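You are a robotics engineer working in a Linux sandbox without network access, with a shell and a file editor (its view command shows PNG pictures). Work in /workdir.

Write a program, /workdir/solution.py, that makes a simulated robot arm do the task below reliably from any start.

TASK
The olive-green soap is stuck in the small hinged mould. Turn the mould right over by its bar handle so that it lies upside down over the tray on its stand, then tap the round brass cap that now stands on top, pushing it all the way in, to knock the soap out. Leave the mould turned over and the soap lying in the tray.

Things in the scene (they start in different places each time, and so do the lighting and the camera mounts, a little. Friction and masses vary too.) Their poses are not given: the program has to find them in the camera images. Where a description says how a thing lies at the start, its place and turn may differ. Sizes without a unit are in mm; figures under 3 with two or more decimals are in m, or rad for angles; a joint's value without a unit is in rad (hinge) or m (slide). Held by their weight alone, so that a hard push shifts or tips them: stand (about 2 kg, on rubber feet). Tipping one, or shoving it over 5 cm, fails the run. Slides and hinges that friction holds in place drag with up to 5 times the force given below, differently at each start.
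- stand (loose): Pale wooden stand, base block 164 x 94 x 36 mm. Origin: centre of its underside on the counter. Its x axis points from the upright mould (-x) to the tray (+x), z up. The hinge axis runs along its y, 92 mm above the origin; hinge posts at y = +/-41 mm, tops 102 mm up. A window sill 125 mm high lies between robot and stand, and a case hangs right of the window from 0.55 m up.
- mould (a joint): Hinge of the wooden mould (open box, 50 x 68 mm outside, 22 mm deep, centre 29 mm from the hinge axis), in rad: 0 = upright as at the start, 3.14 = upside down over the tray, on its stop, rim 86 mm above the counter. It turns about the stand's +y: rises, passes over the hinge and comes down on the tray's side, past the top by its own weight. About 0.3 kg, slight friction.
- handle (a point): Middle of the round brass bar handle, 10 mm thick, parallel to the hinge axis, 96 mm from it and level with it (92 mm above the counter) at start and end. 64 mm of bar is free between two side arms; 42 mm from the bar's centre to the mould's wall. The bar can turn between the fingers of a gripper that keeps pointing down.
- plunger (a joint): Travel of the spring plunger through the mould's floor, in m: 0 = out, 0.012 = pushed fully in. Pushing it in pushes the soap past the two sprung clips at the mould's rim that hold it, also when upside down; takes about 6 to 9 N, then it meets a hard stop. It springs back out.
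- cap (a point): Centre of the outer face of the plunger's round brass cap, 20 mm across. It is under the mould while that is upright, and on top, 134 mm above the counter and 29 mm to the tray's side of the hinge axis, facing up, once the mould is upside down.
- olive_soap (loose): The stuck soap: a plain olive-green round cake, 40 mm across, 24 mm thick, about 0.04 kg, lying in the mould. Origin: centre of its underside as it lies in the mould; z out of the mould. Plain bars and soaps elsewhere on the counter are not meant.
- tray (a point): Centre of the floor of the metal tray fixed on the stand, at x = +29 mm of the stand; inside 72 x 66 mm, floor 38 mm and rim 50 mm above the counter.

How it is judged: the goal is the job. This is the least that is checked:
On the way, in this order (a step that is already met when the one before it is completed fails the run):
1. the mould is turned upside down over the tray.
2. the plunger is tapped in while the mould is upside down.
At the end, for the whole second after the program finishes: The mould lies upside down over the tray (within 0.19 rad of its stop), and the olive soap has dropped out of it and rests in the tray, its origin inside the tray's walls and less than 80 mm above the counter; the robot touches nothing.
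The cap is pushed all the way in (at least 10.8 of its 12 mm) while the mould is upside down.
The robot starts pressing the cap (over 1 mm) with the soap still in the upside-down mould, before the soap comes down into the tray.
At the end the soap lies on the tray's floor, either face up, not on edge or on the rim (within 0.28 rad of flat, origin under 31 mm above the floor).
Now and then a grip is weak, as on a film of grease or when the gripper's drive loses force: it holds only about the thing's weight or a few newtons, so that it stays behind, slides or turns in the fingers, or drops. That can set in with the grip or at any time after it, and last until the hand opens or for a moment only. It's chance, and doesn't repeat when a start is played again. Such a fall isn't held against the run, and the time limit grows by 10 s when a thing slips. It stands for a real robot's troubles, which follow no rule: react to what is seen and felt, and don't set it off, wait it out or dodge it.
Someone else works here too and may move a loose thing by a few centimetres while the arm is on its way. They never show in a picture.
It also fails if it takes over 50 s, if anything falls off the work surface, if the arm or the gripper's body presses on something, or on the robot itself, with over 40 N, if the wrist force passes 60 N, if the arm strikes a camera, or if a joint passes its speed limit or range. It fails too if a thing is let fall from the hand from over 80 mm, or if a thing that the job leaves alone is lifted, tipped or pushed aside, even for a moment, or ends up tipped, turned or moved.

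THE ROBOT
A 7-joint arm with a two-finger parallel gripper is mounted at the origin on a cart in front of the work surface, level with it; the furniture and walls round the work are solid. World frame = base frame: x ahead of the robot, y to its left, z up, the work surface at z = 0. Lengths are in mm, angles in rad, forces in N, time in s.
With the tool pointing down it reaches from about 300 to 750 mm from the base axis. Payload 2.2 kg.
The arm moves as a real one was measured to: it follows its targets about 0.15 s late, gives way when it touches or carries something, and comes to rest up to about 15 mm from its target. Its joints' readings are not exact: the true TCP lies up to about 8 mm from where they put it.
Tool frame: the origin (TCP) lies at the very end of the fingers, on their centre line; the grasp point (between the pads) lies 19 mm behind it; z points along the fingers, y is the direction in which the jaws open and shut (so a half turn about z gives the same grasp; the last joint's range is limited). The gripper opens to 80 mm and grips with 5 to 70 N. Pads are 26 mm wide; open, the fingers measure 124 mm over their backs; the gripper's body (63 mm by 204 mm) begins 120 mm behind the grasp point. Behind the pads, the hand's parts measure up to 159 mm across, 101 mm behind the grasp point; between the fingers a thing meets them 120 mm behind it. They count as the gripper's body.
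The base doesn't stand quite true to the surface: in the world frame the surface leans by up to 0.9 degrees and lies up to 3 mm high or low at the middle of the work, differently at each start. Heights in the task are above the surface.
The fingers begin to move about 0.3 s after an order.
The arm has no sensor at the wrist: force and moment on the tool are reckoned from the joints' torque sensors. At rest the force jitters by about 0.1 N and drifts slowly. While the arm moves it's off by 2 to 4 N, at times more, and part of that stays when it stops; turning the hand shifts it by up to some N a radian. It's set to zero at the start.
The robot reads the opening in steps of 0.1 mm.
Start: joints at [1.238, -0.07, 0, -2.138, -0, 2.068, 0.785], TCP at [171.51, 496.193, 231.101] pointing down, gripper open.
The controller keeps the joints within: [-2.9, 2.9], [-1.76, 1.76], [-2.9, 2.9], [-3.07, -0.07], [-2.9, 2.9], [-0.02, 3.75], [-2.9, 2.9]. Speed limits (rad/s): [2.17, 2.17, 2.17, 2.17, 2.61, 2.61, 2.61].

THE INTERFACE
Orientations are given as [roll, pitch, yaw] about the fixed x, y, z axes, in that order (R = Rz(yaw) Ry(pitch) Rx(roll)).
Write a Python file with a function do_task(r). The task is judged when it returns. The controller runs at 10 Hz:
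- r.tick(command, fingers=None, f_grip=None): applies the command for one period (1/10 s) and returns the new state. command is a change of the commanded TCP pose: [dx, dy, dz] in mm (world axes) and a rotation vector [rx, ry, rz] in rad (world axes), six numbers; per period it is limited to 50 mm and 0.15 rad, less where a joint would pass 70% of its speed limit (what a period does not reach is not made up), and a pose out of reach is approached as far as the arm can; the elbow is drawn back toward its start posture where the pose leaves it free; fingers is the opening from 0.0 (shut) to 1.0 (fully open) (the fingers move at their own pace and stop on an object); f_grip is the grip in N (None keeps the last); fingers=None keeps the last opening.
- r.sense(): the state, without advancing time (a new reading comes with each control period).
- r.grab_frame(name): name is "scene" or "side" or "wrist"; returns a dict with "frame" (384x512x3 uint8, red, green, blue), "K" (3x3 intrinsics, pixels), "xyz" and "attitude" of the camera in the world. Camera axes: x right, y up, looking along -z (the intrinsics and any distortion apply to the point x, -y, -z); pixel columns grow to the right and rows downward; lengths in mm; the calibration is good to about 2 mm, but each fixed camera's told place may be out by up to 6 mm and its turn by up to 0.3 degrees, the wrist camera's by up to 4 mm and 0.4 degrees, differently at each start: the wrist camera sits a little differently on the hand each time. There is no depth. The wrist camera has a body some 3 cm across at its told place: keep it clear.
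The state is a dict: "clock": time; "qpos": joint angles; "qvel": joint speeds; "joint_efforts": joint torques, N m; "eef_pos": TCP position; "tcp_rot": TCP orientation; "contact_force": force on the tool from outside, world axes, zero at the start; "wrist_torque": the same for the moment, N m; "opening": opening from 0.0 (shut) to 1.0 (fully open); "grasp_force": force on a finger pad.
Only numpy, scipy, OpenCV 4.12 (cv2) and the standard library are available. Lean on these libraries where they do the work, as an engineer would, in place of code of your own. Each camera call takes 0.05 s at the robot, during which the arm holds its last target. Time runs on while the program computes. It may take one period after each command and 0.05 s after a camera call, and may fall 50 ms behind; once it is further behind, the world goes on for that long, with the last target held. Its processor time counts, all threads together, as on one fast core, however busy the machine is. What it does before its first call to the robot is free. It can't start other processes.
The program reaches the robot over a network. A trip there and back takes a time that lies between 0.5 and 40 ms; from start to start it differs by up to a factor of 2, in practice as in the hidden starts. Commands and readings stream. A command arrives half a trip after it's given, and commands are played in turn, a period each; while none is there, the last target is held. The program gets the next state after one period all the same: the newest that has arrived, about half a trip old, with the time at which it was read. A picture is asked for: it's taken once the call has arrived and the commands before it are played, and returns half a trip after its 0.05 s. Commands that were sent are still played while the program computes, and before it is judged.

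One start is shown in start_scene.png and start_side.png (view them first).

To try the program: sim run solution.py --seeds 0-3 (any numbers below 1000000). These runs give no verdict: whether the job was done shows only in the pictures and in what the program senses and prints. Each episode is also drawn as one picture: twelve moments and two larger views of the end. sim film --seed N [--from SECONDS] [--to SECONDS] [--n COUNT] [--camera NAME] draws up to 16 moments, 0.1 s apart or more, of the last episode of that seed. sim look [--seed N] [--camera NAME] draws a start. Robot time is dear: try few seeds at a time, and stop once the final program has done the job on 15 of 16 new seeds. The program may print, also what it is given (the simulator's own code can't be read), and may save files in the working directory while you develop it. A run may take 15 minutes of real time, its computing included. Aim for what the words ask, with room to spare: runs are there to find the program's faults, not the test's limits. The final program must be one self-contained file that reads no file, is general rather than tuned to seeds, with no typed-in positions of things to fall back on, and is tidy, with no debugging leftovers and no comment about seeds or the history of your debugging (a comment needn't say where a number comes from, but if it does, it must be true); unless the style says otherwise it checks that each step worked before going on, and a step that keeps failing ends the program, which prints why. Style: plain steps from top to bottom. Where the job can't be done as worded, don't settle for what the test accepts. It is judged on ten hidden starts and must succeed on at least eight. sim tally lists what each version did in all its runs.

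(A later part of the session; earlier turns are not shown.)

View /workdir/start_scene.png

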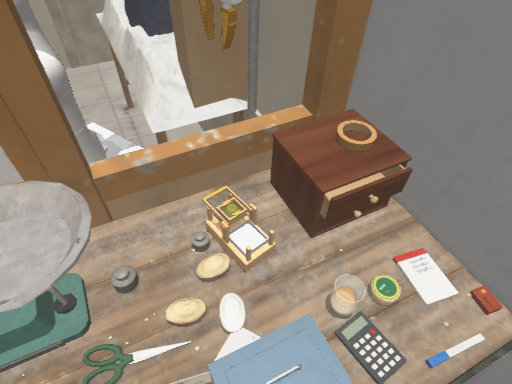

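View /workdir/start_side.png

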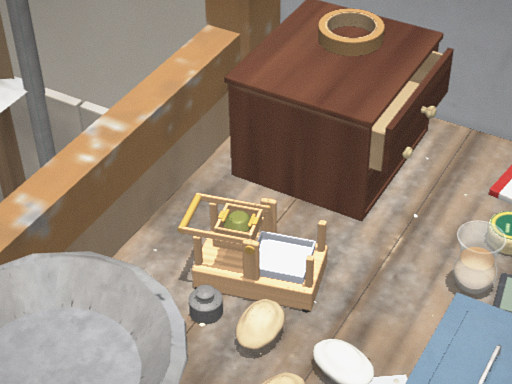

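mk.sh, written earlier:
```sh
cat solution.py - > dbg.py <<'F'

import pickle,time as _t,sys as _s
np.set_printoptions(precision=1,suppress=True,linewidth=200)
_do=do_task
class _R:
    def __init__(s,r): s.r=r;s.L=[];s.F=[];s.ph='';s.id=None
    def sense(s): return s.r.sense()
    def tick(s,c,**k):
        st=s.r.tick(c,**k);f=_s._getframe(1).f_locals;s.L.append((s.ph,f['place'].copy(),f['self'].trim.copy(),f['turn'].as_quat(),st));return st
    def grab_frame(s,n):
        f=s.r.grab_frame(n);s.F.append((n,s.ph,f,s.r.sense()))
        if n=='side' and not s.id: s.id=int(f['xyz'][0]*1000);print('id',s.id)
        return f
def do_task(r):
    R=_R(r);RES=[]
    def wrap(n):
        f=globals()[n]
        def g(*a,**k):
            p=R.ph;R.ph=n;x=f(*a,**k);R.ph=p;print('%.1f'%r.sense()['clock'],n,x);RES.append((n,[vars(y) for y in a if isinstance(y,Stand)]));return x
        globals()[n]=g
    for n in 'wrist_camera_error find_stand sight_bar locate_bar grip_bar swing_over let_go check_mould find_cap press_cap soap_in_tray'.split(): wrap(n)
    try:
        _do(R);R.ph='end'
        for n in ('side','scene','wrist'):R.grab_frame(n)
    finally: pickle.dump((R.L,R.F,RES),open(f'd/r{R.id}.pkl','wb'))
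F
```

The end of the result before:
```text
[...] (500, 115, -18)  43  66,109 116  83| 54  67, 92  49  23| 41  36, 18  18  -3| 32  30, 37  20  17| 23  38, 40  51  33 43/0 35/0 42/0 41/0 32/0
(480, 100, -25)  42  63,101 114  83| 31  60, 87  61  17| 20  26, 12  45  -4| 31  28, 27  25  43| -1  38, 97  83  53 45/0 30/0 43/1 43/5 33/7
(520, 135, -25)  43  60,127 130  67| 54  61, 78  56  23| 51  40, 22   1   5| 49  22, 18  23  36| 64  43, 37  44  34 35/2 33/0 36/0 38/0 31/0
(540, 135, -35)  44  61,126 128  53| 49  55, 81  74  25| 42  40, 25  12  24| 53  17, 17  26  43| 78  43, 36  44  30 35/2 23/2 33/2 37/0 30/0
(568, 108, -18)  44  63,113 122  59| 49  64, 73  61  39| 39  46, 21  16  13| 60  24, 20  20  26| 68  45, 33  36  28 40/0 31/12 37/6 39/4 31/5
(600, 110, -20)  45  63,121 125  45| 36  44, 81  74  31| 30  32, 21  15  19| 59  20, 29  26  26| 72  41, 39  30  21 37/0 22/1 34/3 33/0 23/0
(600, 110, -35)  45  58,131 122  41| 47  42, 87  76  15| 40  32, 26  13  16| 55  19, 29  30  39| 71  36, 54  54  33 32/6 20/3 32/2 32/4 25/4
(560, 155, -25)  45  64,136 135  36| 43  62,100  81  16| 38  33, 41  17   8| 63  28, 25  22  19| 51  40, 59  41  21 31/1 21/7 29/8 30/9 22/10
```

```bash
cd /workdir; python3 - <<'E'
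from ed import *
e=Ed()
e.r('[[0, 60, 0, 60], [60, 20, 30, 56], [120, 0, 30, 56], [175, 0, 30, 56]]','[[0, 53, 0, 60], [60, 14, 30, 56], [120, -4, 30, 56], [175, -4, 30, 56]]')
e.r('leans ** 2 @ [0.1, 0.4]','(leans - USUAL_LEAN) ** 2 @ [0.8, 0.5]')
e.r('MOST_LEAN = np.radians([47, 28])    # to the left, back','USUAL_LEAN = np.radians([33, 3])    # to the left, back\nMOST_LEAN = np.radians([47, 25])')
e.r('MOST_LEAN * [0.9, 0.2]','MOST_LEAN * [0.9, 0.2]')
e.r('-185, 22]','-185, 25]')
e.r('[[15, y, -156, 20] for y in range(-84, 85, 21)]','[[20, y, -151, 18] for y in range(-90, 91, 18)]')
e.r('[[0, s * y, z, 14]','[[6, s * y, z, 14]')
e.r('spare_reach - 10','spare_reach - 15')
e.r('start) / 30','start) / 20')
e.save()
s=open('t2.py').read()
s=s.replace("    return f'{a} '","    return C.min(0),f'{a} '")
s=s[:s.index("if __name__")]+'''if __name__=='__main__':
    g=np.random.default_rng(1);P=S.WINDOW.apply(np.c_[g.uniform(368,520,120),g.uniform(295,410,120),np.zeros(120)])
    R=Pool(4).map(job,[(int(p[0]),int(p[1]),int(g.uniform(-32,-14))) for p in P]);C=np.array([r[0] for r in R])
    print(np.percentile(C,[0,5,25,50],axis=0))
    for k in range(5):
        for i in np.argsort(C[:,k])[:3]:print(k,R[i][1])
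'''
open('t2.py','w').write(s)
E
OMP_NUM_THREADS=1 python3 t2.py
```

```text
[[-17.2  -20.29   7.17   1.85  -4.74]
 [  7.11  11.09  11.93   9.61   3.86]
 [ 12.64  15.76  15.51  16.8   18.83]
 [ 19.53  18.95  19.17  23.25  26.69]]
0 (638, 93, -30)  63  59,129 114  39| 24  33, 98  77  31|-17  13, 37  16  27| 51  20, 41  38  34| 69  33, 61  50  33 32/9 15/7 17/20 28/14 21/8
0 (628, 50, -30)  63  54,113 106  59| 24  33, 81  63  56| -7 -20, 23  30  54| -8 -20, 54  35  35| 63  24, 43  42  42 38/8 21/9 37/7 36/8 27/8
0 (629, 67, -30)  63  56,118 109  51| 27  37, 84  65  44| -5 -17, 25  24  43| -6 -11, 35  53  58| 67  32, 45  38  47 36/9 19/9 35/8 34/8 25/7
1 (628, 50, -30)  63  54,113 106  59| 24  33, 81  63  56| -7 -20, 23  30  54| -8 -20, 54  35  35| 63  24, 43  42  42 38/8 21/9 37/7 36/8 27/8
1 (629, 67, -30)  63  56,118 109  51| 27  37, 84  65  44| -5 -17, 25  24  43| -6 -11, 35  53  58| 67  32, 45  38  47 36/9 19/9 35/8 34/8 25/7
1 (640, 75, -25)  64  57,120 113  46| 27  37, 84  65  44| -1 -13, 25  22  33| 42  10, 41  45  41| 69  33, 44  34  38 35/7 20/9 34/7 33/8 23/7
2 (595, 65, -17)  54  54,106 116  69| 21  49, 63  68  66| 14  34,  7  26  47| 53  14, 21  36  48| 69  35, 34  42  43 41/2 27/8 39/9 39/0 29/0
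2 (527, 32, -31)  40  47, 98 110  85| 22  37, 55  76  86|  9  16,  9  56  61| 57  19,  9  59  97| 21  29, 25  56  94 43/10 30/0 42/2 47/0 36/0
2 (545, 22, -24)  40  48, 91 115  85| 32  41, 41  63  85| 16  17,  9  53  75| 55  16, 20  37  56| 48  20, 17  61  68 46/9 35/0 43/1 47/0 35/0
3 (524, 144, -29)  62  64,126 129  59| 64  64, 76  61  19| 48  37, 27   2   6| 28  21, 27  28  38| 61  40, 44  45  36 34/3 30/0 33/2 35/3 29/0
3 (513, 141, -27)  59  64,123 128  67| 61  64, 84  60  25| 45  35, 26   4  -3| 17  18, 31  38  41| 53  38, 40  41  40 35/2 30/0 35/0 36/2 29/1
3 (530, 134, -23)  58  64,122 127  63| 47  60, 86  66  32| 39  38, 26   8  14| 46  19, 24  24  33| 53  44, 39  34  37 36/2 27/0 35/2 35/5 29/4
4 (493, 109, -22)  47  62,111 119  83| 48  62, 88  52  22| 35  26, 20  25  -5| 39  27, 33  23  26| 23  35, 40  55  39 41/0 34/0 40/0 39/0 31/0
4 (496, 108, -14)  43  65,113 116  83| 37  65,102  52  23| 25  29, 22  24  -3| 15  25, 44  33  22| 23  35, 40  48  38 43/0 33/0 42/0 39/0 30/0
4 (513, 141, -27)  59  64,123 128  67| 61  64, 84  60  25| 45  35, 26   4  -3| 17  18, 31  38  41| 53  38, 40  41  40 35/2 30/0 35/0 36/2 29/1
```

```bash
cd /workdir; cat > t9.py <<'E'
import t2,sys
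from t2 import *
K=[]
class F2(Fake):
    def __init__(s,*a): super().__init__(*a);K.append(s)
t2.Fake=F2
a=eval(sys.argv[1]);job(a);st=S.Stand(np.zeros(3),np.radians(a[2]))
for t,p,q in K[0].H[int(sys.argv[2]):int(sys.argv[3]):3]:
    R=Ro.from_matrix(fk(q)[-1][:3,:3]);x,y,z=(st.turn.inv()*R).apply(-S.UP);E=S.elbow_frames(p[None],R.as_matrix()[None,:,2])
    print(round(t,1),p.round(),np.degrees([np.arcsin(y),np.arctan2(-x,z)]).round(),E[0][0].round(),S.clearance(*E[:2],S.ELBOW_BALLS).round(),E[2].round(),S.clearance(p[None],R.as_matrix()[None],S.HAND_BALLS).round(),'|',fk(q)[3][:3,3].round(),q[:5],np.round(elb(q)),np.round(hand(p,R)))
E
python3 t9.py "(628,50,-30)" 80 150; python3 t9.py "(513,141,-27)" 60 95
```

```text
8.2 [547.  88. 102.] [25. 10.] [175.  67. 601.] [16.] [187.] [26.] | [170.  80. 600.] [ 0.52  0.36 -0.17 -1.95 -0.39] [23. 23.] [38. 40. 62.]
8.5 [551.  85. 116.] [28. 11.] [179.  71. 597.] [18.] [171.] [34.] | [174.  84. 596.] [ 0.52  0.38 -0.17 -1.88 -0.4 ] [29. 25.] [46. 41. 62.]
8.8 [556.  81. 130.] [31. 10.] [188.  75. 589.] [19.] [152.] [40.] | [183.  89. 589.] [ 0.53  0.42 -0.18 -1.79 -0.4 ] [38. 27.] [52. 44. 64.]
9.1 [565.  75. 144.] [33.  9.] [200.  80. 579.] [20.] [130.] [46.] | [194.  94. 578.] [ 0.52  0.47 -0.18 -1.69 -0.4 ] [48. 29.] [58. 52. 68.]
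9.4 [577.  68. 157.] [36.  8.] [214.  83. 566.] [22.] [107.] [53.] | [208.  99. 565.] [ 0.51  0.53 -0.19 -1.57 -0.39] [58. 32.] [65. 61. 72.]
9.7 [593.  58. 168.] [37.  7.] [228.  84. 551.] [25.] [85.] [59.] | [222. 101. 550.] [ 0.49  0.59 -0.2  -1.45 -0.39] [67. 34.] [71. 69. 76.]
10.0 [613.  46. 174.] [38.  7.] [242.  83. 536.] [28.] [68.] [63.] | [236. 101. 535.] [ 0.47  0.65 -0.21 -1.34 -0.39] [73. 36.] [75. 74. 78.]
10.3 [633.  35. 174.] [37.  7.] [252.  81. 524.] [32.] [57.] [65.] | [247.  99. 522.] [ 0.45  0.7  -0.22 -1.27 -0.39] [76. 39.] [77. 74. 78.]
10.6 [652.  25. 169.] [36.  8.] [261.  78. 513.] [35.] [50.] [63.] | [256.  96. 512.] [ 0.43  0.74 -0.23 -1.21 -0.38] [77. 41.] [75. 70. 76.]
10.9 [668.  16. 160.] [35.  9.] [268.  73. 505.] [38.] [46.] [58.] | [263.  92. 503.] [ 0.4   0.77 -0.23 -1.18 -0.37] [76. 42.] [70. 63. 72.]
11.2 [683.   8. 147.] [33.  9.] [274.  68. 498.] [40.] [43.] [49.] | [269.  87. 496.] [ 0.38  0.8  -0.23 -1.16 -0.36] [74. 43.] [61. 53. 68.]
11.5 [695.   2. 131.] [31.  9.] [279.  63. 491.] [41.] [42.] [39.] | [275.  82. 489.] [ 0.35  0.82 -0.23 -1.16 -0.34] [72. 44.] [51. 43. 61.]
11.8 [703.  -3. 112.] [29.  9.] [283.  58. 485.] [43.] [43.] [26.] | [280.  77. 483.] [ 0.33  0.84 -0.22 -1.16 -0.32] [69. 45.] [38. 33. 55.]
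12.1 [706.  -4. 102.] [28.  9.] [285.  55. 483.] [43.] [44.] [20.] | [282.  74. 481.] [ 0.32  0.85 -0.21 -1.17 -0.32] [68. 45.] [31. 30. 54.]
12.4 [706.  -4. 102.] [28.  9.] [284.  55. 485.] [41.] [45.] [20.] | [281.  74. 483.] [ 0.32  0.84 -0.21 -1.18 -0.31] [67. 43.] [32. 31. 55.]
12.7 [706.  -4. 102.] [28.  9.] [283.  54. 486.] [39.] [46.] [21.] | [280.  73. 484.] [ 0.32  0.84 -0.21 -1.19 -0.31] [66. 42.] [33. 32. 55.]
13.0 [707.  -4. 102.] [27.  9.] [281.  53. 491.] [34.] [49.] [23.] | [278.  72. 489.] [ 0.32  0.82 -0.21 -1.21 -0.31] [64. 37.] [35. 33. 56.]
13.3 [708.  -2. 105.] [23. 12.] [265.  47. 518.] [7.] [73.] [34.] | [261.  68. 517.] [ 0.32  0.72 -0.21 -1.38 -0.32] [51. 14.] [46. 41. 63.]
13.6 [710.   0. 109.] [18. 16.] [246.  40. 545.] [-17.] [102.] [43.] | [242.  62. 543.] [ 0.32  0.62 -0.21 -1.55 -0.35] [35. -5.] [58. 48. 70.]
13.9 [713.   3. 113.] [13. 19.] [227.  32. 565.] [-31.] [131.] [52.] | [224.  54. 564.] [ 0.31  0.53 -0.22 -1.7  -0.37] [ 19. -16.] [70. 56. 77.]
14.2 [715.   6. 117.] [ 7. 23.] [211.  25. 581.] [-34.] [161.] [60.] | [208.  46. 580.] [ 0.3   0.46 -0.22 -1.83 -0.4 ] [  3. -20.] [80. 65. 84.]
14.5 [717.  11. 129.] [ 5. 25.] [200.  23. 591.] [-28.] [175.] [65.] | [197.  44. 590.] [ 0.31  0.42 -0.23 -1.89 -0.42] [ -5. -17.] [93. 68. 83.]
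14.8 [719.  22. 159.] [ 6. 25.] [193.  28. 595.] [-20.] [162.] [65.] | [191.  47. 594.] [ 0.33  0.39 -0.23 -1.84 -0.43] [ -5. -11.] [121.  75.  74.]
15.1 [721.  28. 176.] [ 6. 25.] [189.  30. 598.] [-17.] [157.] [62.] | [187.  47. 597.] [ 0.34  0.38 -0.22 -1.81 -0.42] [-6. -8.] [137.  86.  70.]
6.2 [424. 177.  77.] [31.  0.] [155.  99. 603.] [48.] [205.] [-10.] | [149. 108. 602.] [ 0.69  0.35 -0.14 -2.02 -0.24] [53. 58.] [50.  4. -3.]
6.5 [424. 177.  77.] [31. -0.] [155.  99. 603.] [48.] [205.] [-10.] | [150. 108. 602.] [ 0.68  0.35 -0.13 -2.02 -0.24] [53. 57.] [50.  4. -3.]
6.8 [424. 177.  77.] [31. -0.] [155.  99. 603.] [48.] [205.] [-10.] | [150. 108. 603.] [ 0.68  0.35 -0.13 -2.02 -0.24] [53. 57.] [50.  4. -3.]
7.1 [424. 176.  89.] [31.  0.] [152.  97. 605.] [45.] [202.] [-4.] | [147. 105. 605.] [ 0.68  0.33 -0.12 -2.01 -0.24] [50. 56.] [52. 13.  6.]
7.4 [429. 174. 111.] [32.  0.] [149.  95. 608.] [42.] [193.] [11.] | [144. 102. 608.] [ 0.67  0.32 -0.12 -1.97 -0.25] [46. 55.] [58. 33. 19.]
7.7 [438. 169. 131.] [33.  0.] [149.  94. 608.] [41.] [181.] [32.] | [145. 101. 608.] [ 0.67  0.32 -0.13 -1.92 -0.26] [45. 54.] [64. 51. 37.]
8.0 [451. 162. 148.] [34.  1.] [153.  93. 606.] [41.] [168.] [47.] | [148. 101. 606.] [ 0.66  0.33 -0.13 -1.87 -0.28] [45. 52.] [69. 67. 57.]
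8.3 [467. 153. 161.] [35.  1.] [159.  93. 603.] [42.] [154.] [53.] | [154. 102. 602.] [ 0.65  0.35 -0.14 -1.81 -0.29] [46. 50.] [75. 78. 63.]
8.6 [486. 144. 170.] [35.  2.] [168.  94. 597.] [44.] [141.] [57.] | [163. 104. 597.] [ 0.63  0.38 -0.15 -1.74 -0.31] [49. 48.] [81. 86. 67.]
8.9 [506. 133. 174.] [36.  2.] [179.  94. 590.] [40.] [128.] [58.] | [173. 105. 589.] [ 0.61  0.42 -0.16 -1.68 -0.32] [53. 46.] [84. 88. 67.]
9.2 [527. 123. 172.] [36.  2.] [192.  95. 580.] [38.] [115.] [55.] | [186. 108. 579.] [ 0.59  0.46 -0.17 -1.62 -0.33] [59. 45.] [81. 85. 65.]
9.5 [546. 113. 164.] [36.  2.] [205.  95. 569.] [36.] [105.] [50.] | [199. 109. 568.] [ 0.57  0.51 -0.18 -1.56 -0.33] [65. 44.] [73. 76. 59.]
```

```bash
cd /workdir; python3 - <<'E'
from ed import *
e=Ed()
e.r('[[224, -200, 550], [360, 76, 1500]],      # hanging case','[[224, -200, 400], [360, 76, 1500]],      # hanging case, and the trap below it')
e.r('and the keep-out boxes."""','and each keep-out box."""')
e.r('.min(axis=(1, 2))','.min(axis=1)')
e.span('    gaps = np.array([','def plan_leans','''    gaps = np.column_stack([clearance(tcp - stand.origin * UP, axes, HAND_BALLS),
                            clearance(elbow, elbow_axes, ELBOW_BALLS), spare_reach - 5])
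    return np.exp(-gaps / 10).sum(axis=1) + (leans - USUAL_LEAN) ** 2 @ [0.8, 0.5]


''')
e.r('((31, -45), (38, -60), (44, -75), (48, -90), (48, -120))','((27, -45), (34, -60), (40, -75), (44, -90), (44, -120))')
e.r('np.zeros((count, 2)), np.tile(MOST_LEAN','np.tile(LEAST_LEAN, (count, 1)), np.tile(MOST_LEAN')
e.r('MOST_LEAN = ','LEAST_LEAN = np.radians([14, 0])\nMOST_LEAN = ')
e.save()
E
OMP_NUM_THREADS=1 python3 t2.py; python3 t9.py "(628,50,-30)" 110 200;python3 t9.py "(520,50,-22)" 0 50
```

```text
[[ 6.32 14.87  8.68 10.18 -4.09]
 [ 9.62 15.91 10.58 14.26  1.88]
 [14.39 18.36 14.06 17.72 16.41]
 [25.62 21.13 18.35 23.53 25.31]]
0 (545, 57, -29)  53  53, 99 110  85| 15  52, 66  75  72|  6  25, 14  42  50| 61  22, 26  29  44| 55  24, 25  52  56 44/5 24/11 41/6 44/1 33/0
0 (565, 42, -23)  51  52, 94 112  86| 20  37, 62  69  82|  9  25, 14  46  71| 63  24, 27  26  38| 56  25, 24  46  50 45/3 28/0 42/0 44/0 33/0
0 (560, 35, -29)  52  51, 93 109  86| 21  33, 63  74  87|  9  21, 13  61  84| 61  24, 25  35  55| 57  22, 22  59  64 46/3 27/0 43/1 45/0 34/0
1 (622, 41, -17)  57  54,100 114  69| 24  30, 69  68  67| 15  15, 15  31  56| 71  44, 40  32  34| 69  31, 33  42  37 43/0 25/0 41/0 40/0 29/1
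1 (612, 28, -21)  56  52, 96 112  76| 23  30, 65  72  77| 13  15, 15  43  70| 68  42, 35  29  44| 66  28, 30  46  50 45/0 26/1 43/0 42/0 30/0
1 (562, 114, -30)  64  62,119 122  57| 37  59, 83  75  40| 32  42, 26  22  33| 53  15, 22  35  44| 73  40, 39  39  38 36/3 22/12 34/7 36/3 29/0
2 (527, 32, -31)  46  49, 90 109  85| 23  38, 54  75  85| 10  16,  9  56  61| 61  23,  9  56  95| 28  32, 19  50  88 47/6 30/0 44/1 47/0 37/0
2 (545, 22, -24)  45  47, 91 119  86| 33  42, 40  63  85| 16  18,  9  51  74| 56  17, 19  37  55| 49  21, 17  61  66 47/4 35/0 45/0 47/0 35/0
2 (577, 2, -24)  47  43, 90 118  87| 35  43, 34  68  87| 18  25,  9  59  88| 59  24, 22  43  69| 56  20, 17  65  76 47/4 36/7 45/3 47/0 35/0
3 (571, 116, -20)  64  63,118 123  55| 39  62, 81  69  38| 33  37, 27  10  14| 57  20, 26  24  28| 60  44, 38  25  31 37/2 27/11 35/8 36/7 28/10
3 (638, 93, -30)  64  60,127 116  39| 62  39, 81  74  18| 53  27, 21  12  18| 62  35, 33  30  32| 77  41, 58  49  31 32/8 23/0 32/2 30/7 23/7
3 (635, 95, -30)  64  61,127 116  39| 61  39, 81  75  18| 52  28, 21  13  18| 62  35, 33  31  31| 77  42, 57  50  31 32/7 22/0 32/2 30/6 23/6
4 (493, 109, -22)  48  63,110 119  83| 44  63, 89  54  22| 32  27, 19  24  -4| 44  30, 30  21  24| 31  35, 35  50  37 41/1 33/0 40/0 40/0 31/0
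4 (496, 108, -14)  44  65,113 116  83| 36  65,101  53  23| 25  30, 22  23  -3| 23  29, 37  27  18| 30  36, 36  43  35 43/0 33/0 42/0 40/0 31/0
4 (489, 94, -20)  44  62,104 116  83| 35  62, 88  54  25| 24  23, 17  27  -2| 44  24, 30  26  28| 29  33, 32  47  43 44/1 33/0 43/0 42/0 32/0
11.2 [687.   5. 142.] [35.  9.] [282.  71. 482.] [[ 70.  31. 294. 305.]] [35.] [[447. 410. 256.  40.]] | [278.  89. 480.] [ 0.38  0.85 -0.24 -1.09 -0.36] [80. 56.] [52. 46. 63.]
11.5 [697.  -0. 125.] [33.  8.] [287.  66. 474.] [[ 68.  29. 286. 299.]] [33.] [[455. 418. 262.  29.]] | [284.  84. 472.] [ 0.35  0.88 -0.23 -1.07 -0.34] [78. 58.] [41. 36. 55.]
11.8 [704.  -4. 107.] [31.  8.] [292.  61. 466.] [[ 66.  27. 279. 294.]] [32.] [[460. 424. 266.  18.]] | [289.  79. 464.] [ 0.33  0.91 -0.22 -1.06 -0.32] [76. 61.] [29. 28. 51.]
12.1 [706.  -5. 102.] [31.  8.] [293.  60. 465.] [[ 65.  26. 278. 293.]] [32.] [[461. 425. 267.  15.]] | [289.  77. 463.] [ 0.32  0.91 -0.22 -1.07 -0.31] [75. 61.] [27. 27. 51.]
12.4 [706.  -5. 102.] [30.  8.] [292.  59. 467.] [[ 63.  24. 280. 296.]] [33.] [[461. 424. 267.  16.]] | [289.  77. 465.] [ 0.32  0.9  -0.22 -1.08 -0.31] [74. 59.] [28. 28. 51.]
12.7 [706.  -5. 102.] [30.  8.] [291.  58. 469.] [[ 63.  24. 282. 298.]] [34.] [[460. 423. 267.  17.]] | [288.  76. 467.] [ 0.32  0.9  -0.22 -1.09 -0.31] [73. 57.] [29. 28. 52.]
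13.0 [707.  -2. 110.] [30.  8.] [289.  60. 472.] [[ 63.  24. 285. 300.]] [35.] [[462. 423. 267.  23.]] | [286.  78. 470.] [ 0.33  0.89 -0.22 -1.09 -0.32] [74. 56.] [35. 29. 51.]
13.3 [711.   9. 138.] [31. 12.] [282.  67. 484.] [[ 67.  28. 296. 308.]] [36.] [[468. 423. 267.  39.]] | [277.  87. 482.] [ 0.37  0.85 -0.24 -1.1  -0.35] [78. 52.] [59. 41. 53.]
13.6 [715.  21. 167.] [30. 14.] [275.  73. 493.] [[ 69.  30. 305. 315.]] [35.] [[475. 422. 271.  47.]] | [270.  93. 491.] [ 0.4   0.82 -0.25 -1.1  -0.37] [80. 50.] [87. 63. 55.]
13.9 [717.  25. 176.] [30. 15.] [274.  75. 494.] [[ 71.  32. 306. 315.]] [34.] [[477. 422. 273.  48.]] | [269.  94. 492.] [ 0.41  0.81 -0.26 -1.08 -0.37] [81. 50.] [95. 71. 57.]
14.2 [717.  25. 176.] [30. 15.] [274.  75. 494.] [[ 71.  32. 306. 315.]] [34.] [[477. 422. 273.  48.]] | [269.  94. 492.] [ 0.41  0.81 -0.26 -1.08 -0.37] [81. 50.] [95. 71. 57.]
14.5 [715.  30. 167.] [28. 12.] [276.  71. 492.] [[ 68.  29. 304. 315.]] [32.] [[477. 423. 274.  44.]] | [272.  88. 490.] [ 0.38  0.82 -0.23 -1.07 -0.32] [76. 48.] [95. 73. 53.]
14.8 [712.  40. 152.] [24.  6.] [284.  64. 481.] [[ 64.  25. 293. 307.]] [26.] [[478. 422. 278.  38.]] | [281.  76. 480.] [ 0.32  0.85 -0.19 -1.01 -0.24] [70. 48.] [93. 76. 47.]
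15.1 [711.  42. 148.] [23.  4.] [287.  62. 477.] [[ 63.  24. 290. 304.]] [24.] [[478. 421. 280.  36.]] | [284.  73. 476.] [ 0.3   0.87 -0.17 -0.98 -0.22] [68. 50.] [92. 77. 45.]
15.4 [711.  42. 147.] [22.  4.] [285.  60. 481.] [[ 61.  22. 293. 309.]] [26.] [[478. 420. 280.  36.]] | [283.  72. 480.] [ 0.3   0.85 -0.17 -1.01 -0.21] [66. 46.] [93. 77. 46.]
15.7 [711.  42. 141.] [22.  4.] [284.  59. 483.] [[ 60.  21. 295. 311.]] [28.] [[478. 421. 277.  35.]] | [282.  71. 482.] [ 0.29  0.85 -0.17 -1.03 -0.21] [65. 44.] [88. 72. 45.]
16.0 [711.  42. 134.] [22.  4.] [284.  59. 483.] [[ 59.  20. 296. 312.]] [30.] [[477. 422. 274.  32.]] | [282.  71. 482.] [ 0.29  0.84 -0.16 -1.05 -0.21] [65. 43.] [82. 65. 42.]
16.3 [711.  42. 127.] [22.  4.] [284.  58. 483.] [[ 59.  20. 295. 312.]] [32.] [[477. 424. 271.  30.]] | [282.  71. 482.] [ 0.29  0.85 -0.16 -1.07 -0.21] [65. 44.] [75. 58. 40.]
16.6 [711.  42. 119.] [21.  4.] [285.  58. 482.] [[ 59.  20. 294. 311.]] [33.] [[477. 426. 268.  27.]] | [283.  70. 481.] [ 0.29  0.85 -0.16 -1.08 -0.21] [65. 44.] [67. 51. 37.]
16.9 [711.  42. 112.] [21.  4.] [286.  58. 480.] [[ 59.  20. 293. 310.]] [34.] [[477. 429. 265.  25.]] | [283.  70. 480.] [ 0.29  0.85 -0.16 -1.09 -0.21] [65. 46.] [60. 43. 34.]
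17.2 [711.  42. 105.] [21.  4.] [286.  58. 479.] [[ 60.  21. 292. 308.]] [35.] [[477. 432. 262.  24.]] | [284.  71. 478.] [ 0.29  0.86 -0.16 -1.1  -0.21] [66. 47.] [53. 36. 33.]
17.5 [711.  42.  98.] [21.  4.] [287.  58. 477.] [[ 60.  21. 290. 307.]] [36.] [[477. 434. 259.  21.]] | [285.  71. 476.] [ 0.29  0.86 -0.16 -1.11 -0.21] [66. 48.] [46. 29. 31.]
17.8 [712.  43.  98.] [21.  4.] [287.  59. 478.] [[ 61.  22. 290. 307.]] [37.] [[477. 435. 259.  21.]] | [284.  71. 477.] [ 0.29  0.86 -0.16 -1.11 -0.21] [67. 48.] [46. 29. 31.]
18.1 [714.  48. 120.] [22.  7.] [281.  64. 487.] [[ 63.  24. 299. 313.]] [38.] [[481. 434. 259.  19.]] | [278.  78. 486.] [ 0.32  0.83 -0.17 -1.12 -0.24] [70. 46.] [65. 44. 28.]
18.4 [718.  56. 151.] [23. 10.] [273.  70. 497.] [[ 65.  26. 309. 321.]] [38.] [[487. 434. 263.  21.]] | [270.  85. 496.] [ 0.36  0.8  -0.19 -1.12 -0.28] [73. 42.] [92. 68. 30.]
18.7 [721.  63. 175.] [23. 12.] [270.  74. 502.] [[ 67.  28. 314. 324.]] [35.] [[491. 434. 271.  26.]] | [266.  88. 501.] [ 0.38  0.78 -0.2  -1.09 -0.29] [74. 42.] [116.  89.  34.]
19.0 [721.  64. 178.] [23. 12.] [270.  75. 501.] [[ 68.  29. 313. 323.]] [34.] [[492. 434. 272.  28.]] | [266.  89. 500.] [ 0.38  0.78 -0.2  -1.08 -0.29] [75. 43.] [118.  91.  34.]
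19.3 [706.  56. 177.] [26. 11.] [267.  75. 505.] [[ 68.  29. 317. 326.]] [37.] [[477. 423. 265.  37.]] | [263.  91. 503.] [ 0.39  0.77 -0.21 -1.11 -0.31] [75. 42.] [111.  88.  45.]
19.6 [675.  40. 176.] [30.  8.] [263.  74. 513.] [[ 64.  25. 325. 335.]] [43.] [[447. 398. 253.  58.]] | [258.  91. 511.] [ 0.4   0.74 -0.22 -1.16 -0.33] [73. 37.] [99. 85. 67.]
19.9 [652.  28. 175.] [33.  5.] [260.  71. 517.] [[ 60.  21. 329. 341.]] [48.] [[423. 379. 246.  74.]] | [255.  89. 516.] [ 0.4   0.73 -0.22 -1.2  -0.33] [70. 33.] [91. 87. 84.]
0.2 [172. 495. 231.] [1. 0.] [ 21.  61. 653.] [[ 66. 125. 479. 611.]] [229.] [[527. 519. 267. 373.]] | [ 21.  61. 653.] [ 1.24 -0.06 -0.   -2.12 -0.  ] [ 65. 118.] [394. 298. 266.]
0.5 [180. 481. 231.] [10.  0.] [ 34.  91. 645.] [[ 82. 131. 472. 594.]] [192.] [[522. 524. 256. 361.]] | [ 34.  91. 645.] [ 1.23  0.05 -0.01 -1.97 -0.  ] [ 82. 125.] [375. 287. 255.]
0.8 [209. 441. 229.] [17.  2.] [ 46. 104. 639.] [[ 86. 129. 465. 575.]] [176.] [[492. 498. 218. 324.]] | [ 45. 104. 639.] [ 1.19  0.1  -0.04 -1.9  -0.03] [ 86. 124.] [335. 259. 215.]
1.1 [248. 388. 227.] [24.  3.] [ 58. 105. 637.] [[ 79. 120. 461. 557.]] [173.] [[453. 457. 172. 273.]] | [ 56. 106. 637.] [ 1.14  0.12 -0.08 -1.89 -0.08] [ 80. 116.] [285. 230. 162.]
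1.4 [291. 332. 225.] [28.  3.] [ 68.  98. 637.] [[ 66. 108. 458. 542.]] [178.] [[417. 416. 133. 215.]] | [ 65. 101. 637.] [ 1.08  0.12 -0.13 -1.91 -0.14] [ 68. 104.] [239. 213. 114.]
1.7 [335. 275. 222.] [32.  3.] [ 80.  92. 636.] [[ 53.  94. 455. 526.]] [182.] [[383. 380. 117. 156.]] | [ 76.  96. 636.] [ 1.01  0.13 -0.17 -1.93 -0.21] [56. 92.] [203. 176.  91.]
2.0 [379. 218. 220.] [35.  3.] [ 97.  89. 632.] [[ 43.  80. 449. 507.]] [179.] [[356. 352. 109. 110.]] | [ 92.  95. 632.] [ 0.94  0.16 -0.22 -1.91 -0.27] [47. 81.] [184. 143.  86.]
2.3 [423. 161. 217.] [39.  2.] [120.  88. 624.] [[ 35.  64. 439. 484.]] [169.] [[332. 329. 106.  95.]] | [112.  99. 623.] [ 0.86  0.22 -0.26 -1.87 -0.33] [44. 70.] [136. 128.  90.]
2.6 [466. 105. 215.] [43.  2.] [147.  87. 611.] [[ 32.  47. 424. 458.]] [153.] [[313. 309. 128.  90.]] | [138. 103. 610.] [ 0.78  0.31 -0.29 -1.8  -0.39] [45. 59.] [102. 120. 117.]
2.9 [488.  77. 213.] [45.  2.] [163.  85. 603.] [[ 33.  38. 415. 443.]] [143.] [[309. 300. 149.  82.]] | [153. 105. 602.] [ 0.74  0.36 -0.3  -1.75 -0.42] [47. 53.] [ 94. 117. 122.]
3.2 [488.  77. 213.] [45.  2.] [165.  87. 601.] [[ 36.  39. 413. 440.]] [140.] [[310. 300. 148.  80.]] | [155. 107. 600.] [ 0.73  0.37 -0.29 -1.74 -0.43] [49. 54.] [ 92. 115. 121.]
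3.5 [477.  85. 197.] [45.  3.] [158.  88. 605.] [[ 36.  43. 417. 447.]] [155.] [[307. 310. 126.  65.]] | [149. 106. 604.] [ 0.74  0.34 -0.27 -1.81 -0.44] [48. 56.] [ 77. 103. 111.]
3.8 [457. 102. 166.] [43.  7.] [143.  89. 613.] [[ 35.  51. 426. 461.]] [187.] [[304. 331.  84.  43.]] | [135. 103. 612.] [ 0.77  0.29 -0.24 -1.95 -0.45] [45. 60.] [56. 79. 89.]
4.1 [439. 116. 140.] [40. 11.] [129.  88. 620.] [[ 34.  58. 434. 474.]] [218.] [[302. 349.  48.  42.]] | [123.  99. 619.] [ 0.79  0.25 -0.22 -2.07 -0.48] [42. 64.] [55. 64. 53.]
4.4 [435. 120. 133.] [39. 12.] [126.  88. 621.] [[ 34.  60. 436. 478.]] [226.] [[302. 353.  38.  44.]] | [120.  97. 621.] [ 0.79  0.24 -0.21 -2.1  -0.49] [41. 64.] [58. 61. 43.]
4.7 [435. 120. 133.] [39. 12.] [125.  86. 622.] [[ 32.  59. 437. 479.]] [228.] [[302. 352.  39.  45.]] | [119.  95. 622.] [ 0.78  0.23 -0.2  -2.11 -0.49] [39. 63.] [59. 62. 44.]
5.0 [434. 114. 125.] [39. 12.] [125.  84. 623.] [[ 30.  58. 437. 480.]] [234.] [[297. 352.  35.  40.]] | [119.  93. 622.] [ 0.77  0.23 -0.2  -2.13 -0.49] [37. 61.] [53. 61. 40.]
```

```bash
cd /workdir; python3 - <<'E'
from ed import *
e=Ed()
e.r('# hanging case, and the trap below it','# hanging case')
e.r("inward, leftward, up.\n","inward, leftward, up.\n# The case's box reaches well below the case, lest the elbow get caught beneath it.\n")
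e.r('radians(165)','radians(164)')
e.save()
E
awk 'length>100' solution.py; sh mk.sh; sim run dbg.py --seeds 20,14,8,22 | grep -v -e swing_over -e let_go -e drawn -e check_mould; python3 cl.py 4; python3 v.py 542473 swing_over | cut -c1-120 | awk 'NR%3==0'
```

View /workdir/m.png

```text
seed 20: ran (29.73 s)
  peaks (forces smoothed over 0.04 s; joint_speed as a share of its limit): {'wrist_N': 16.98, 'joint_speed': 0.33}
  printed:
    0.1 wrist_camera_error [ 2.3 -0.1  0.9]
    id 542473
    0.1 find_stand [510.4  49.5   0. ]@-21.7
    3.5 sight_bar [ 5.7 12.9  0. ]
    5.5 sight_bar [3.4 8.9 0. ]
    5.5 locate_bar ([510.4  49.5   0. ]@-21.7, array([3.4, 8.9, 0. ]))
    8.2 grip_bar True
      push exp 117.8 low 86.0 stop 97.53925457952661 xy [-2.1  1.  17.7] [ 1.2  2.6 15.3]
    20.2 seat_mould ([510.4  49.5   0. ]@-21.7, array([3.4, 8.9, 0.8]))
    the stand has been moved
    23.7 find_cap [549.   43.9 134.8]
      push exp 142.9 low 122.9 stop 129.86905439791397 xy [-0.2 -0.8 19.5] [ 1.2  2.2 14.5]
    28.0 press_cap True
    28.1 soap_in_tray True
    done: the mould is turned over and the soap lies in the tray
seed 14: ran (29.38 s)
  peaks (forces smoothed over 0.04 s; joint_speed as a share of its limit): {'wrist_N': 18.64, 'joint_speed': 0.34}
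  printed:
    0.1 wrist_camera_error [ 3.6 -1.   1.5]
    id 559113
    0.1 find_stand [625.   75.2   0. ]@-17.4
    3.7 sight_bar [ 9.9  7.9 -0. ]
    5.9 sight_bar [ 7.8  7.8 -0. ]
    5.9 locate_bar ([625.   75.2   0. ]@-17.4, array([ 7.8,  7.8, -0. ]))
    8.9 grip_bar True
      push exp 126.7 low 86.0 stop 97.25197737962762 xy [-2.5  0.4 18.5] [-0.2  0.1 15.1]
    21.4 seat_mould ([625.   75.2   0. ]@-17.4, array([7.8, 7.8, 0.6]))
    23.3 find_cap [661.3  68.4 134.6]
      push exp 141.8 low 121.8 stop 129.14607852510278 xy [-0.9  0.2 22.3] [-1.8  1.5 19.4]
    27.7 press_cap True
    27.8 soap_in_tray True
    done: the mould is turned over and the soap lies in the tray
seed 8: ran (28.63 s)
  peaks (forces smoothed over 0.04 s; joint_speed as a share of its limit): {'wrist_N': 19.19, 'joint_speed': 0.35}
  printed:
    0.1 wrist_camera_error [2.6 1.3 0.9]
    id 566270
    0.1 find_stand [493.7 106.3   0. ]@-18.9
    3.2 sight_bar [7.6 9.  0. ]
    4.8 sight_bar [4.5 7.9 0. ]
    4.8 locate_bar ([493.7 106.3   0. ]@-18.9, array([4.5, 7.9, 0. ]))
    8.1 grip_bar True
      push exp 97.3 low 86.0 stop 95.96654637156094 xy [-1.7 -0.7 16.6] [-2.3  3.9 16.6]
    19.6 seat_mould ([493.7 106.3   0. ]@-18.9, array([ 4.5,  7.9, -0. ]))
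    21.8 find_cap [529.5 104.1 134. ]
      push exp 141.5 low 121.5 stop 126.7912222885957 xy [ 1.1  0.3 22.8] [ 1.   6.  23.6]
    27.0 press_cap True
    27.0 soap_in_tray True
    done: the mould is turned over and the soap lies in the tray
seed 22: ran (28.35 s)
  peaks (forces smoothed over 0.04 s; joint_speed as a share of its limit): {'wrist_N': 17.42, 'joint_speed': 0.34}
  printed:
    0.1 wrist_camera_error [ 2.3 -0.4  0.9]
    id 544836
    0.2 find_stand [554.   91.7  -0. ]@-20.4
    3.4 sight_bar [15.5  1.   0. ]
    5.8 sight_bar [13.  1.  0.]
    5.8 locate_bar ([554.   91.7  -0. ]@-20.4, array([13.,  1.,  0.]))
    8.4 grip_bar True
      push exp 96.0 low 86.0 stop 93.97384867819353 xy [-3.5  0.4 16. ] [-0.   0.8 17.1]
    20.1 seat_mould ([554.   91.7  -0. ]@-20.4, array([13.,  1., -1.]))
    21.9 find_cap [595.7  74.5 133. ]
      push exp 140.6 low 120.6 stop 126.2983664080323 xy [ 0.7 -1.3 20.7] [-1.2  2.5 20.9]
    26.6 press_cap True
    26.7 soap_in_tray True
    done: the mould is turned over and the soap lies in the tray
4 run
d/r559113.pkl [(24, 'grip', 6.5), (21, 'grip', 8.6), (20, 'swin', 9.3), (15, 'grip', 8.6), (21, 'pres', 27.7)] 11.2
d/r542473.pkl [(25, 'swin', 9.6), (18, 'seat', 17.1), (18, 'let_', 13.2), (21, 'swin', 8.4), (21, 'swin', 8.4)] 10.5
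d/r544836.pkl [(23, 'grip', 6.2), (18, 'seat', 17.8), (18, 'seat', 18.8), (23, 'swin', 8.6), (30, 'let_', 14.2)] 7.9
d/r566270.pkl [(24, 'grip', 5.5), (28, 'let_', 13.2), (26, 'let_', 12.8), (18, 'seat', 18.8), (-1, 'swin', 8.2)] 10.4
swing 8.5 [425.4  81.9  79.5] [ -1.6   1.4 -11.3] tr [ 5.9 -0.7 -3.3] F [-2.2  1.5 -1.6] 7.5 clr 44 19 18
swing 8.8 [426.2  82.1  84.7] [ -5.6   3.7 -28.8] tr [ 5.2 -0.4 -3.3] F [-4.7  0.9 -9.3] 7.5 clr 42 18 24
swing 9.1 [432.8  80.9 109.9] [ -7.8   6.1 -22.8] tr [ 4.3 -0.  -3.2] F [-5.2  2.2 -7.6] 7.5 clr 34 13 48
swing 9.4 [442.7  76.3 131.8] [ -9.3   6.5 -16.5] tr [ 3.3  0.4 -2.7] F [-4.5  3.  -5.6] 7.5 clr 32 16 69
swing 9.7 [454.7  70.9 150.5] [-11.8   7.3 -10.5] tr [ 3.1  0.5 -2.6] F [-3.5  3.8 -5.1] 7.5 clr 32 26 78
swing 10.0 [468.5  64.6 163.6] [-16.2   8.4  -6.9] tr [ 2.9  0.6 -2.2] F [-5.8  4.  -2.7] 7.5 clr 38 32 80
swing 10.3 [486.5  56.8 173.6] [-18.6   8.8  -1.9] tr [ 2.7  0.7 -1.8] F [-4.7  3.7 -0.7] 7.5 clr 43 39 82
swing 10.6 [508.4  47.5 178.5] [-17.7   8.    3.4] tr [ 2.6  0.7 -1.3] F [-3.7  3.1  0.3] 7.5 clr 45 42 83
swing 10.9 [532.2  37.5 176.8] [-13.8   5.7   8. ] tr [ 2.6  0.7 -1.1] F [-2.6  2.8  1. ] 7.6 clr 42 40 78
swing 11.2 [552.7  28.7 169.4] [-10.7   3.5  11.3] tr [ 2.6  0.7 -1.1] F [-2.   3.   0.2] 7.6 clr 40 33 68
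swing 11.5 [566.5  22.9 160. ] [-11.1   2.9  15.5] tr [ 2.7  0.8 -1.1] F [ 0.2  3.5 -0.5] 7.6 clr 36 28 60
swing 11.8 [580.6  17.6 145.6] [-7.7  1.2 16.4] tr [ 2.8  1.1 -1.1] F [ 0.8  3.6 -0.3] 7.5 clr 31 22 52
swing 12.1 [591.1  14.2 130.4] [-4.7  0.1 17.5] tr [ 2.8  1.2 -1.1] F [-0.2  1.9 -0. ] 7.5 clr 26 16 48
swing 12.4 [598.6  11.9 114.8] [-0.3 -1.3 10.2] tr [ 2.8  1.2 -1.1] F [ 0.1  1.7 -0.2] 7.5 clr 21 9 44
```

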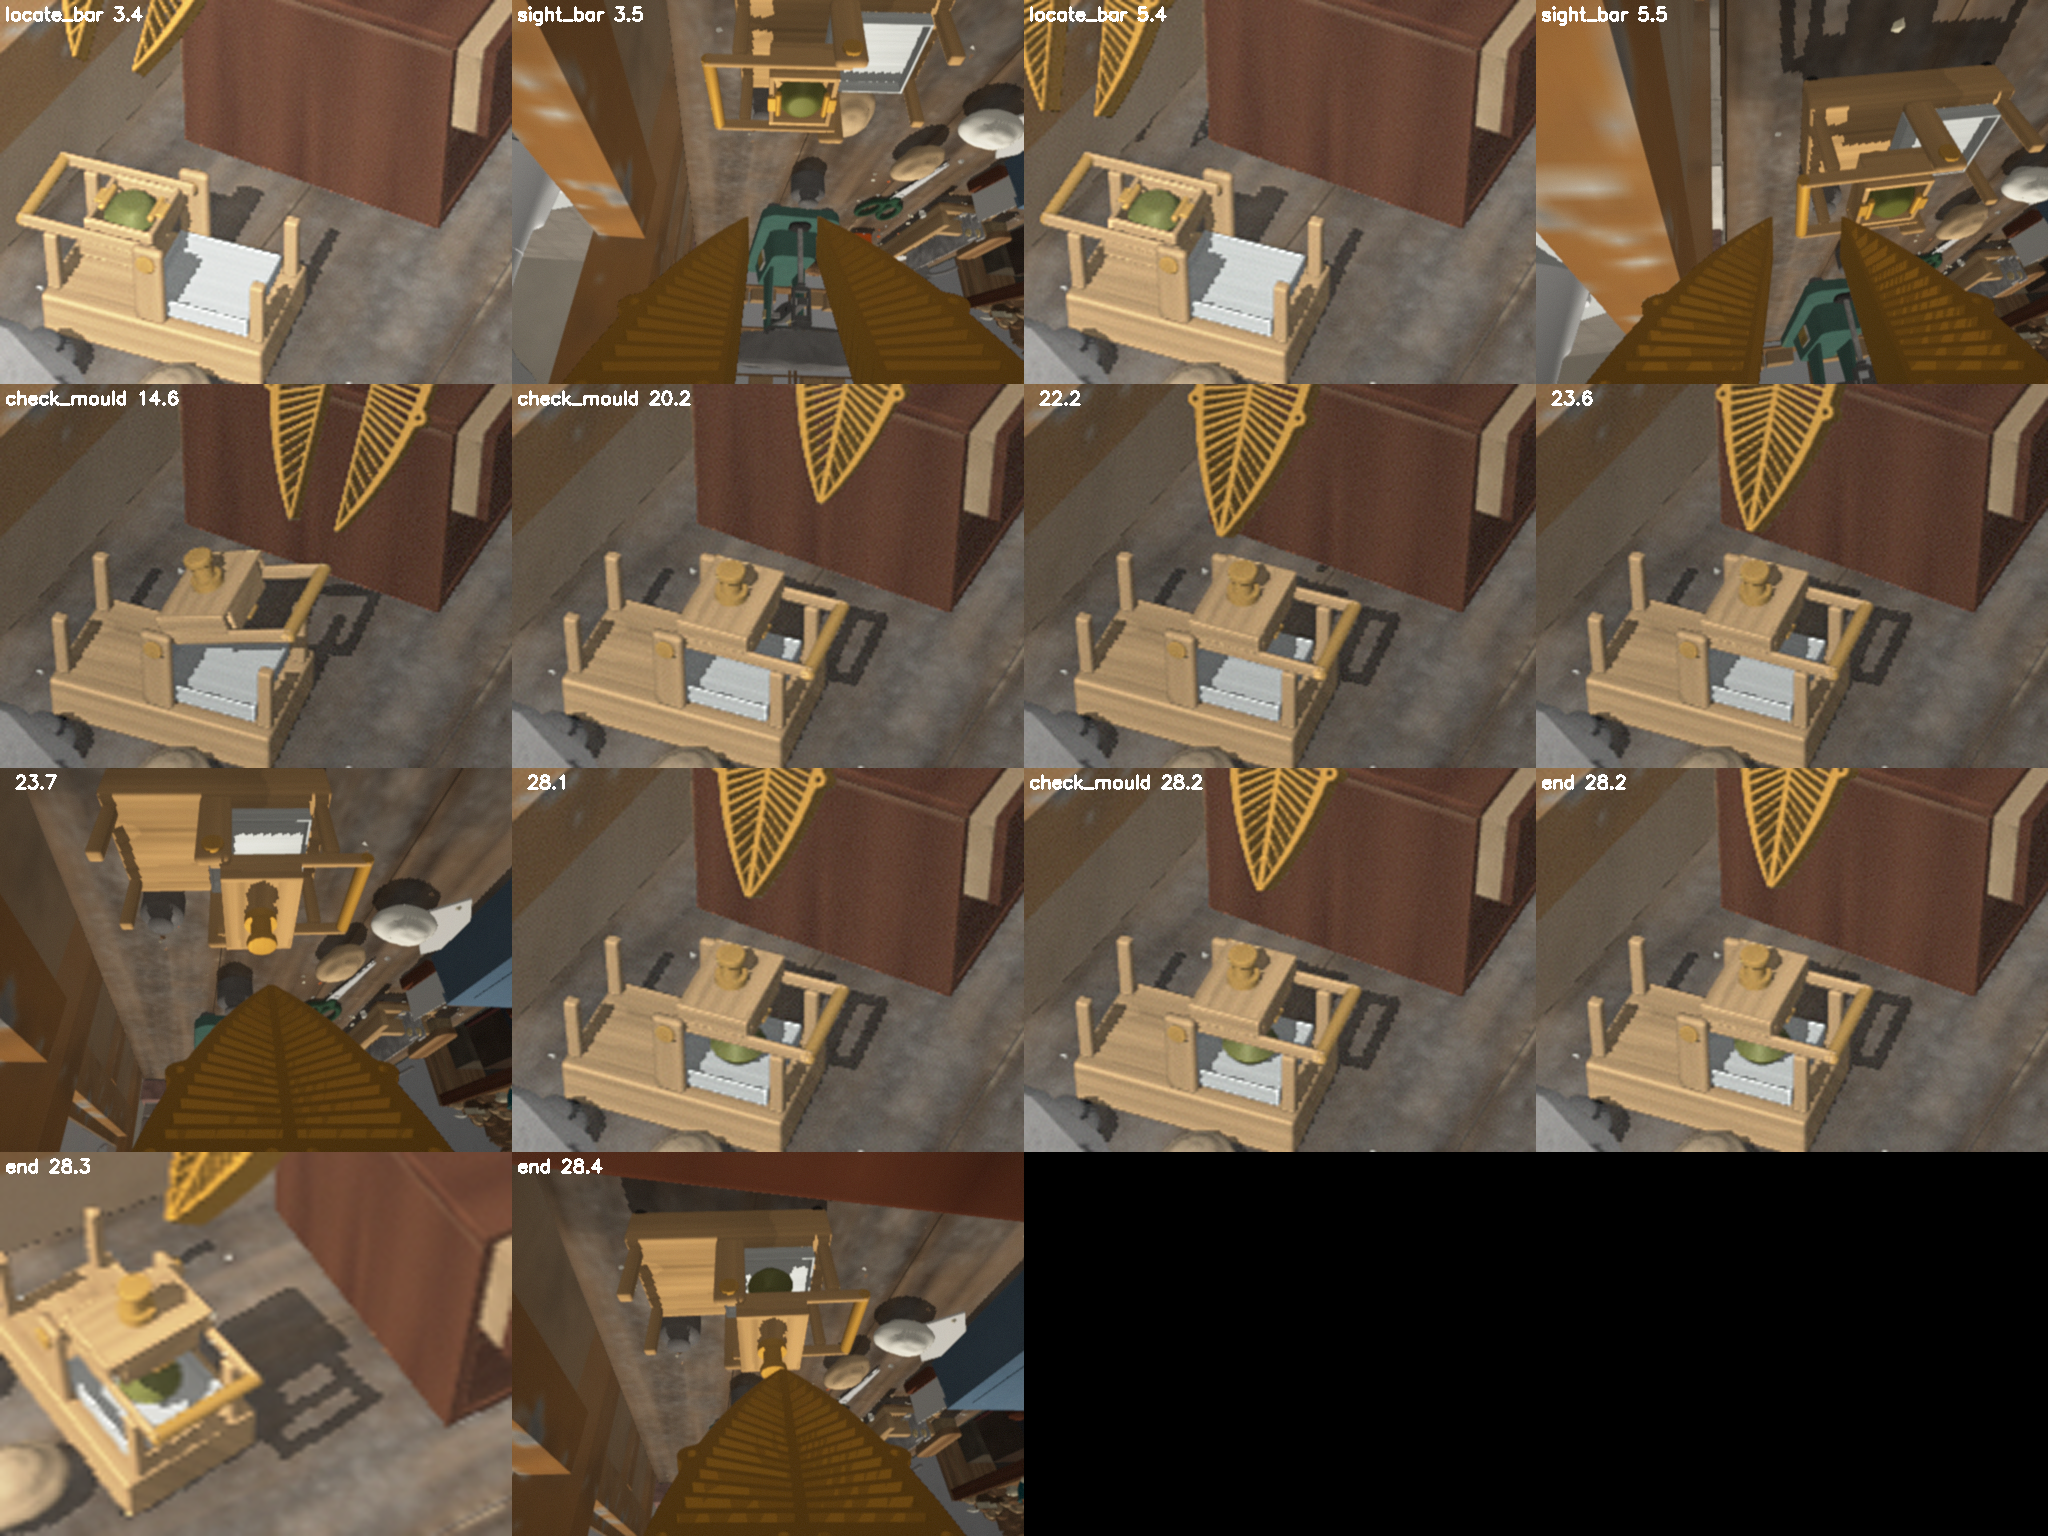

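```bash
cd /workdir; cat > t10.py <<'E'
from u import *
import os,sys,types
src=open('solution.py').read().replace("    return Bar(middle,","    LOG.append((contrast,np.std(points @ [-dy, dx]),left-right))\n    return Bar(middle,").replace("    far_edge = np","    LOG.append((contrast,len(points),0))\n    far_edge = np")
S=types.ModuleType('S');sys.modules['S']=S;S.LOG=[];exec(src,S.__dict__)
class A:
    def __init__(s,o):s.o=o
    def look(s,n):return S.View(s.o)
for fn in sorted(glob.glob('d/r*.pkl'),key=os.path.getmtime):
    L,F,RES=pickle.load(open(fn,'rb'));st=S.find_stand(A(F[1][2]));C=[];W=[];Y=[];cap=None
    for n,ph,f,s in F[1:]:
        v=S.View(f)
        if n=='side':
            a=S.see_angle(v,st)
            if a is None: Y.append('none');continue
            x=S.see_stand(v,st,a);C.append(S.LOG[-1]);Y.append('%.1f/%.0f'%(np.degrees(x.yaw-st.yaw),np.linalg.norm(x.origin-st.origin)) if x else 'X')
        elif ph=='sight_bar':
            b=S.find_bar(v,st.shifted([10,0,0]),0,25 if not W else 18);W.append(S.LOG[-1]);Y.append('w%.1f'%np.degrees(b.yaw-st.yaw) if b else 'wX')
        elif n=='wrist' and ph=='' and cap is None:
            S.find_cap(v,S.Stand(**[r for r in RES if r[0]=='find_cap'][0][1][0]));cap=S.LOG[-1]
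    print(fn[3:9],'side c%.2f sd%.1f wrist c%.2f sd%.1f cap %.2f %d'%(np.min(C,0)[0],np.max(C,0)[1],np.min(W,0)[0],np.max(W,0)[1],*cap[:2]),*Y[1:9])
E
python3 t10.py
```

```text
518313 side c0.34 sd3.0 wrist c0.50 sd2.8 cap 0.30 701 0.1/0 w-1.6 -0.4/0 w-1.6 -0.3/8 0.0/1 -0.0/2 -0.0/1
562293 side c0.27 sd2.6 wrist c0.49 sd2.8 cap 0.17 711 0.4/1 w-0.6 0.4/2 w0.2 none -0.1/3 -0.7/3 -0.2/3
561592 side c0.45 sd3.1 wrist c0.53 sd2.8 cap 0.35 607 -0.1/0 w-1.3 0.2/0 w-1.4 -0.2/2 -0.3/2 0.1/2 0.0/2
545909 side c0.43 sd3.1 wrist c0.54 sd2.9 cap 0.37 655 -0.4/2 w-1.6 0.2/1 w-1.4 0.7/2 -0.3/2 -0.1/2 -0.1/2
528095 side c0.38 sd3.4 wrist c0.54 sd2.9 cap 0.33 594 -0.7/4 w-2.3 -0.6/1 w-2.2 -0.7/2 -0.8/1 -0.8/1 -0.8/1
547881 side c0.33 sd3.1 wrist c0.53 sd2.8 cap 0.33 603 -0.1/1 w-1.1 -0.1/1 w-1.0 -0.1/7 0.3/3 0.1/3 0.8/3
561093 side c0.36 sd3.0 wrist c0.53 sd2.8 cap 0.31 590 -0.3/1 w-1.3 0.3/0 w-1.3 -0.5/2 0.2/3 0.1/2 0.1/2
533036 side c0.38 sd3.2 wrist c0.55 sd3.0 cap 0.39 682 -0.1/1 w-1.5 0.0/1 w-1.0 0.0/2 0.1/1 -0.5/7 0.1/4
552953 side c0.26 sd3.2 wrist c0.46 sd2.8 cap 0.35 705 1.0/2 w-0.8 0.7/1 w-1.6 0.3/4 0.1/3 0.8/2 0.4/1
546242 side c0.36 sd3.1 wrist c0.54 sd2.9 cap 0.31 615 0.2/1 w-0.4 0.2/1 w-1.0 0.9/2 1.1/1 0.5/1 1.1/1
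556916 side c0.41 sd3.1 wrist c0.52 sd2.9 cap 0.33 561 0.2/0 w-1.5 0.4/1 w-0.5 0.4/7 0.3/3 -0.0/3 0.0/3
568057 side c0.40 sd3.1 wrist c0.51 sd2.9 cap 0.26 654 0.4/1 w-0.7 -0.1/0 w-1.2 0.3/8 -0.7/5 -0.3/5 -0.1/5
532570 side c0.39 sd3.1 wrist c0.60 sd2.7 cap 0.44 688 0.5/1 w-1.5 -0.1/0 w-1.5 1.8/5 -0.4/3 -0.2/3 -0.1/2
562789 side c0.41 sd3.1 wrist c0.56 sd2.8 cap 0.31 691 0.0/0 w-1.4 0.2/0 w-1.4 -0.2/0 -0.6/0 -0.1/0 0.0/0
539692 side c0.36 sd3.0 wrist c0.47 sd2.8 cap 0.34 730 0.1/4 w-1.1 0.1/4 w-2.0 -0.3/10 -0.7/0 -0.7/0 -0.6/0
568659 side c0.43 sd3.1 wrist c0.48 sd3.1 cap 0.36 656 0.1/0 w-0.7 0.3/1 w-0.5 -0.4/18 -0.3/7 -0.5/7 -0.7/7
532528 side c0.42 sd3.1 wrist c0.52 sd2.8 cap 0.32 618 0.2/0 w-1.7 0.2/0 w-2.5 0.6/1 -0.4/1 0.2/1 -0.6/0
525755 side c0.36 sd3.1 wrist c0.47 sd3.1 cap 0.29 696 0.1/0 w-1.8 -0.5/3 w-2.0 0.1/4 X -0.5/2 -0.6/3
563601 side c0.42 sd3.4 wrist c0.53 sd2.9 cap 0.39 540 -0.3/1 w-0.1 0.4/1 w-0.5 0.5/4 -0.1/3 0.4/1 0.2/2
559113 side c0.37 sd2.7 wrist c0.51 sd2.8 cap 0.33 699 -0.2/0 w-1.2 0.0/0 w-1.2 0.1/5 -0.3/1 -0.2/1 -0.3/0
542473 side c0.24 sd3.1 wrist c0.51 sd2.7 cap 0.40 721 -0.5/0 w-1.1 -0.3/0 w-0.9 -0.0/18 -0.5/7 -0.6/7 -0.8/7
544836 side c0.39 sd3.1 wrist c0.49 sd3.0 cap 0.38 677 0.1/0 w-0.1 0.0/1 w-0.6 0.1/4 0.3/4 -0.7/4 -0.4/4
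566270 side c0.38 sd2.9 wrist c0.53 sd2.8 cap 0.34 696 0.3/1 w-0.8 0.0/3 w-0.1 0.0/1 -0.3/3 -0.1/2 -0.1/2
```

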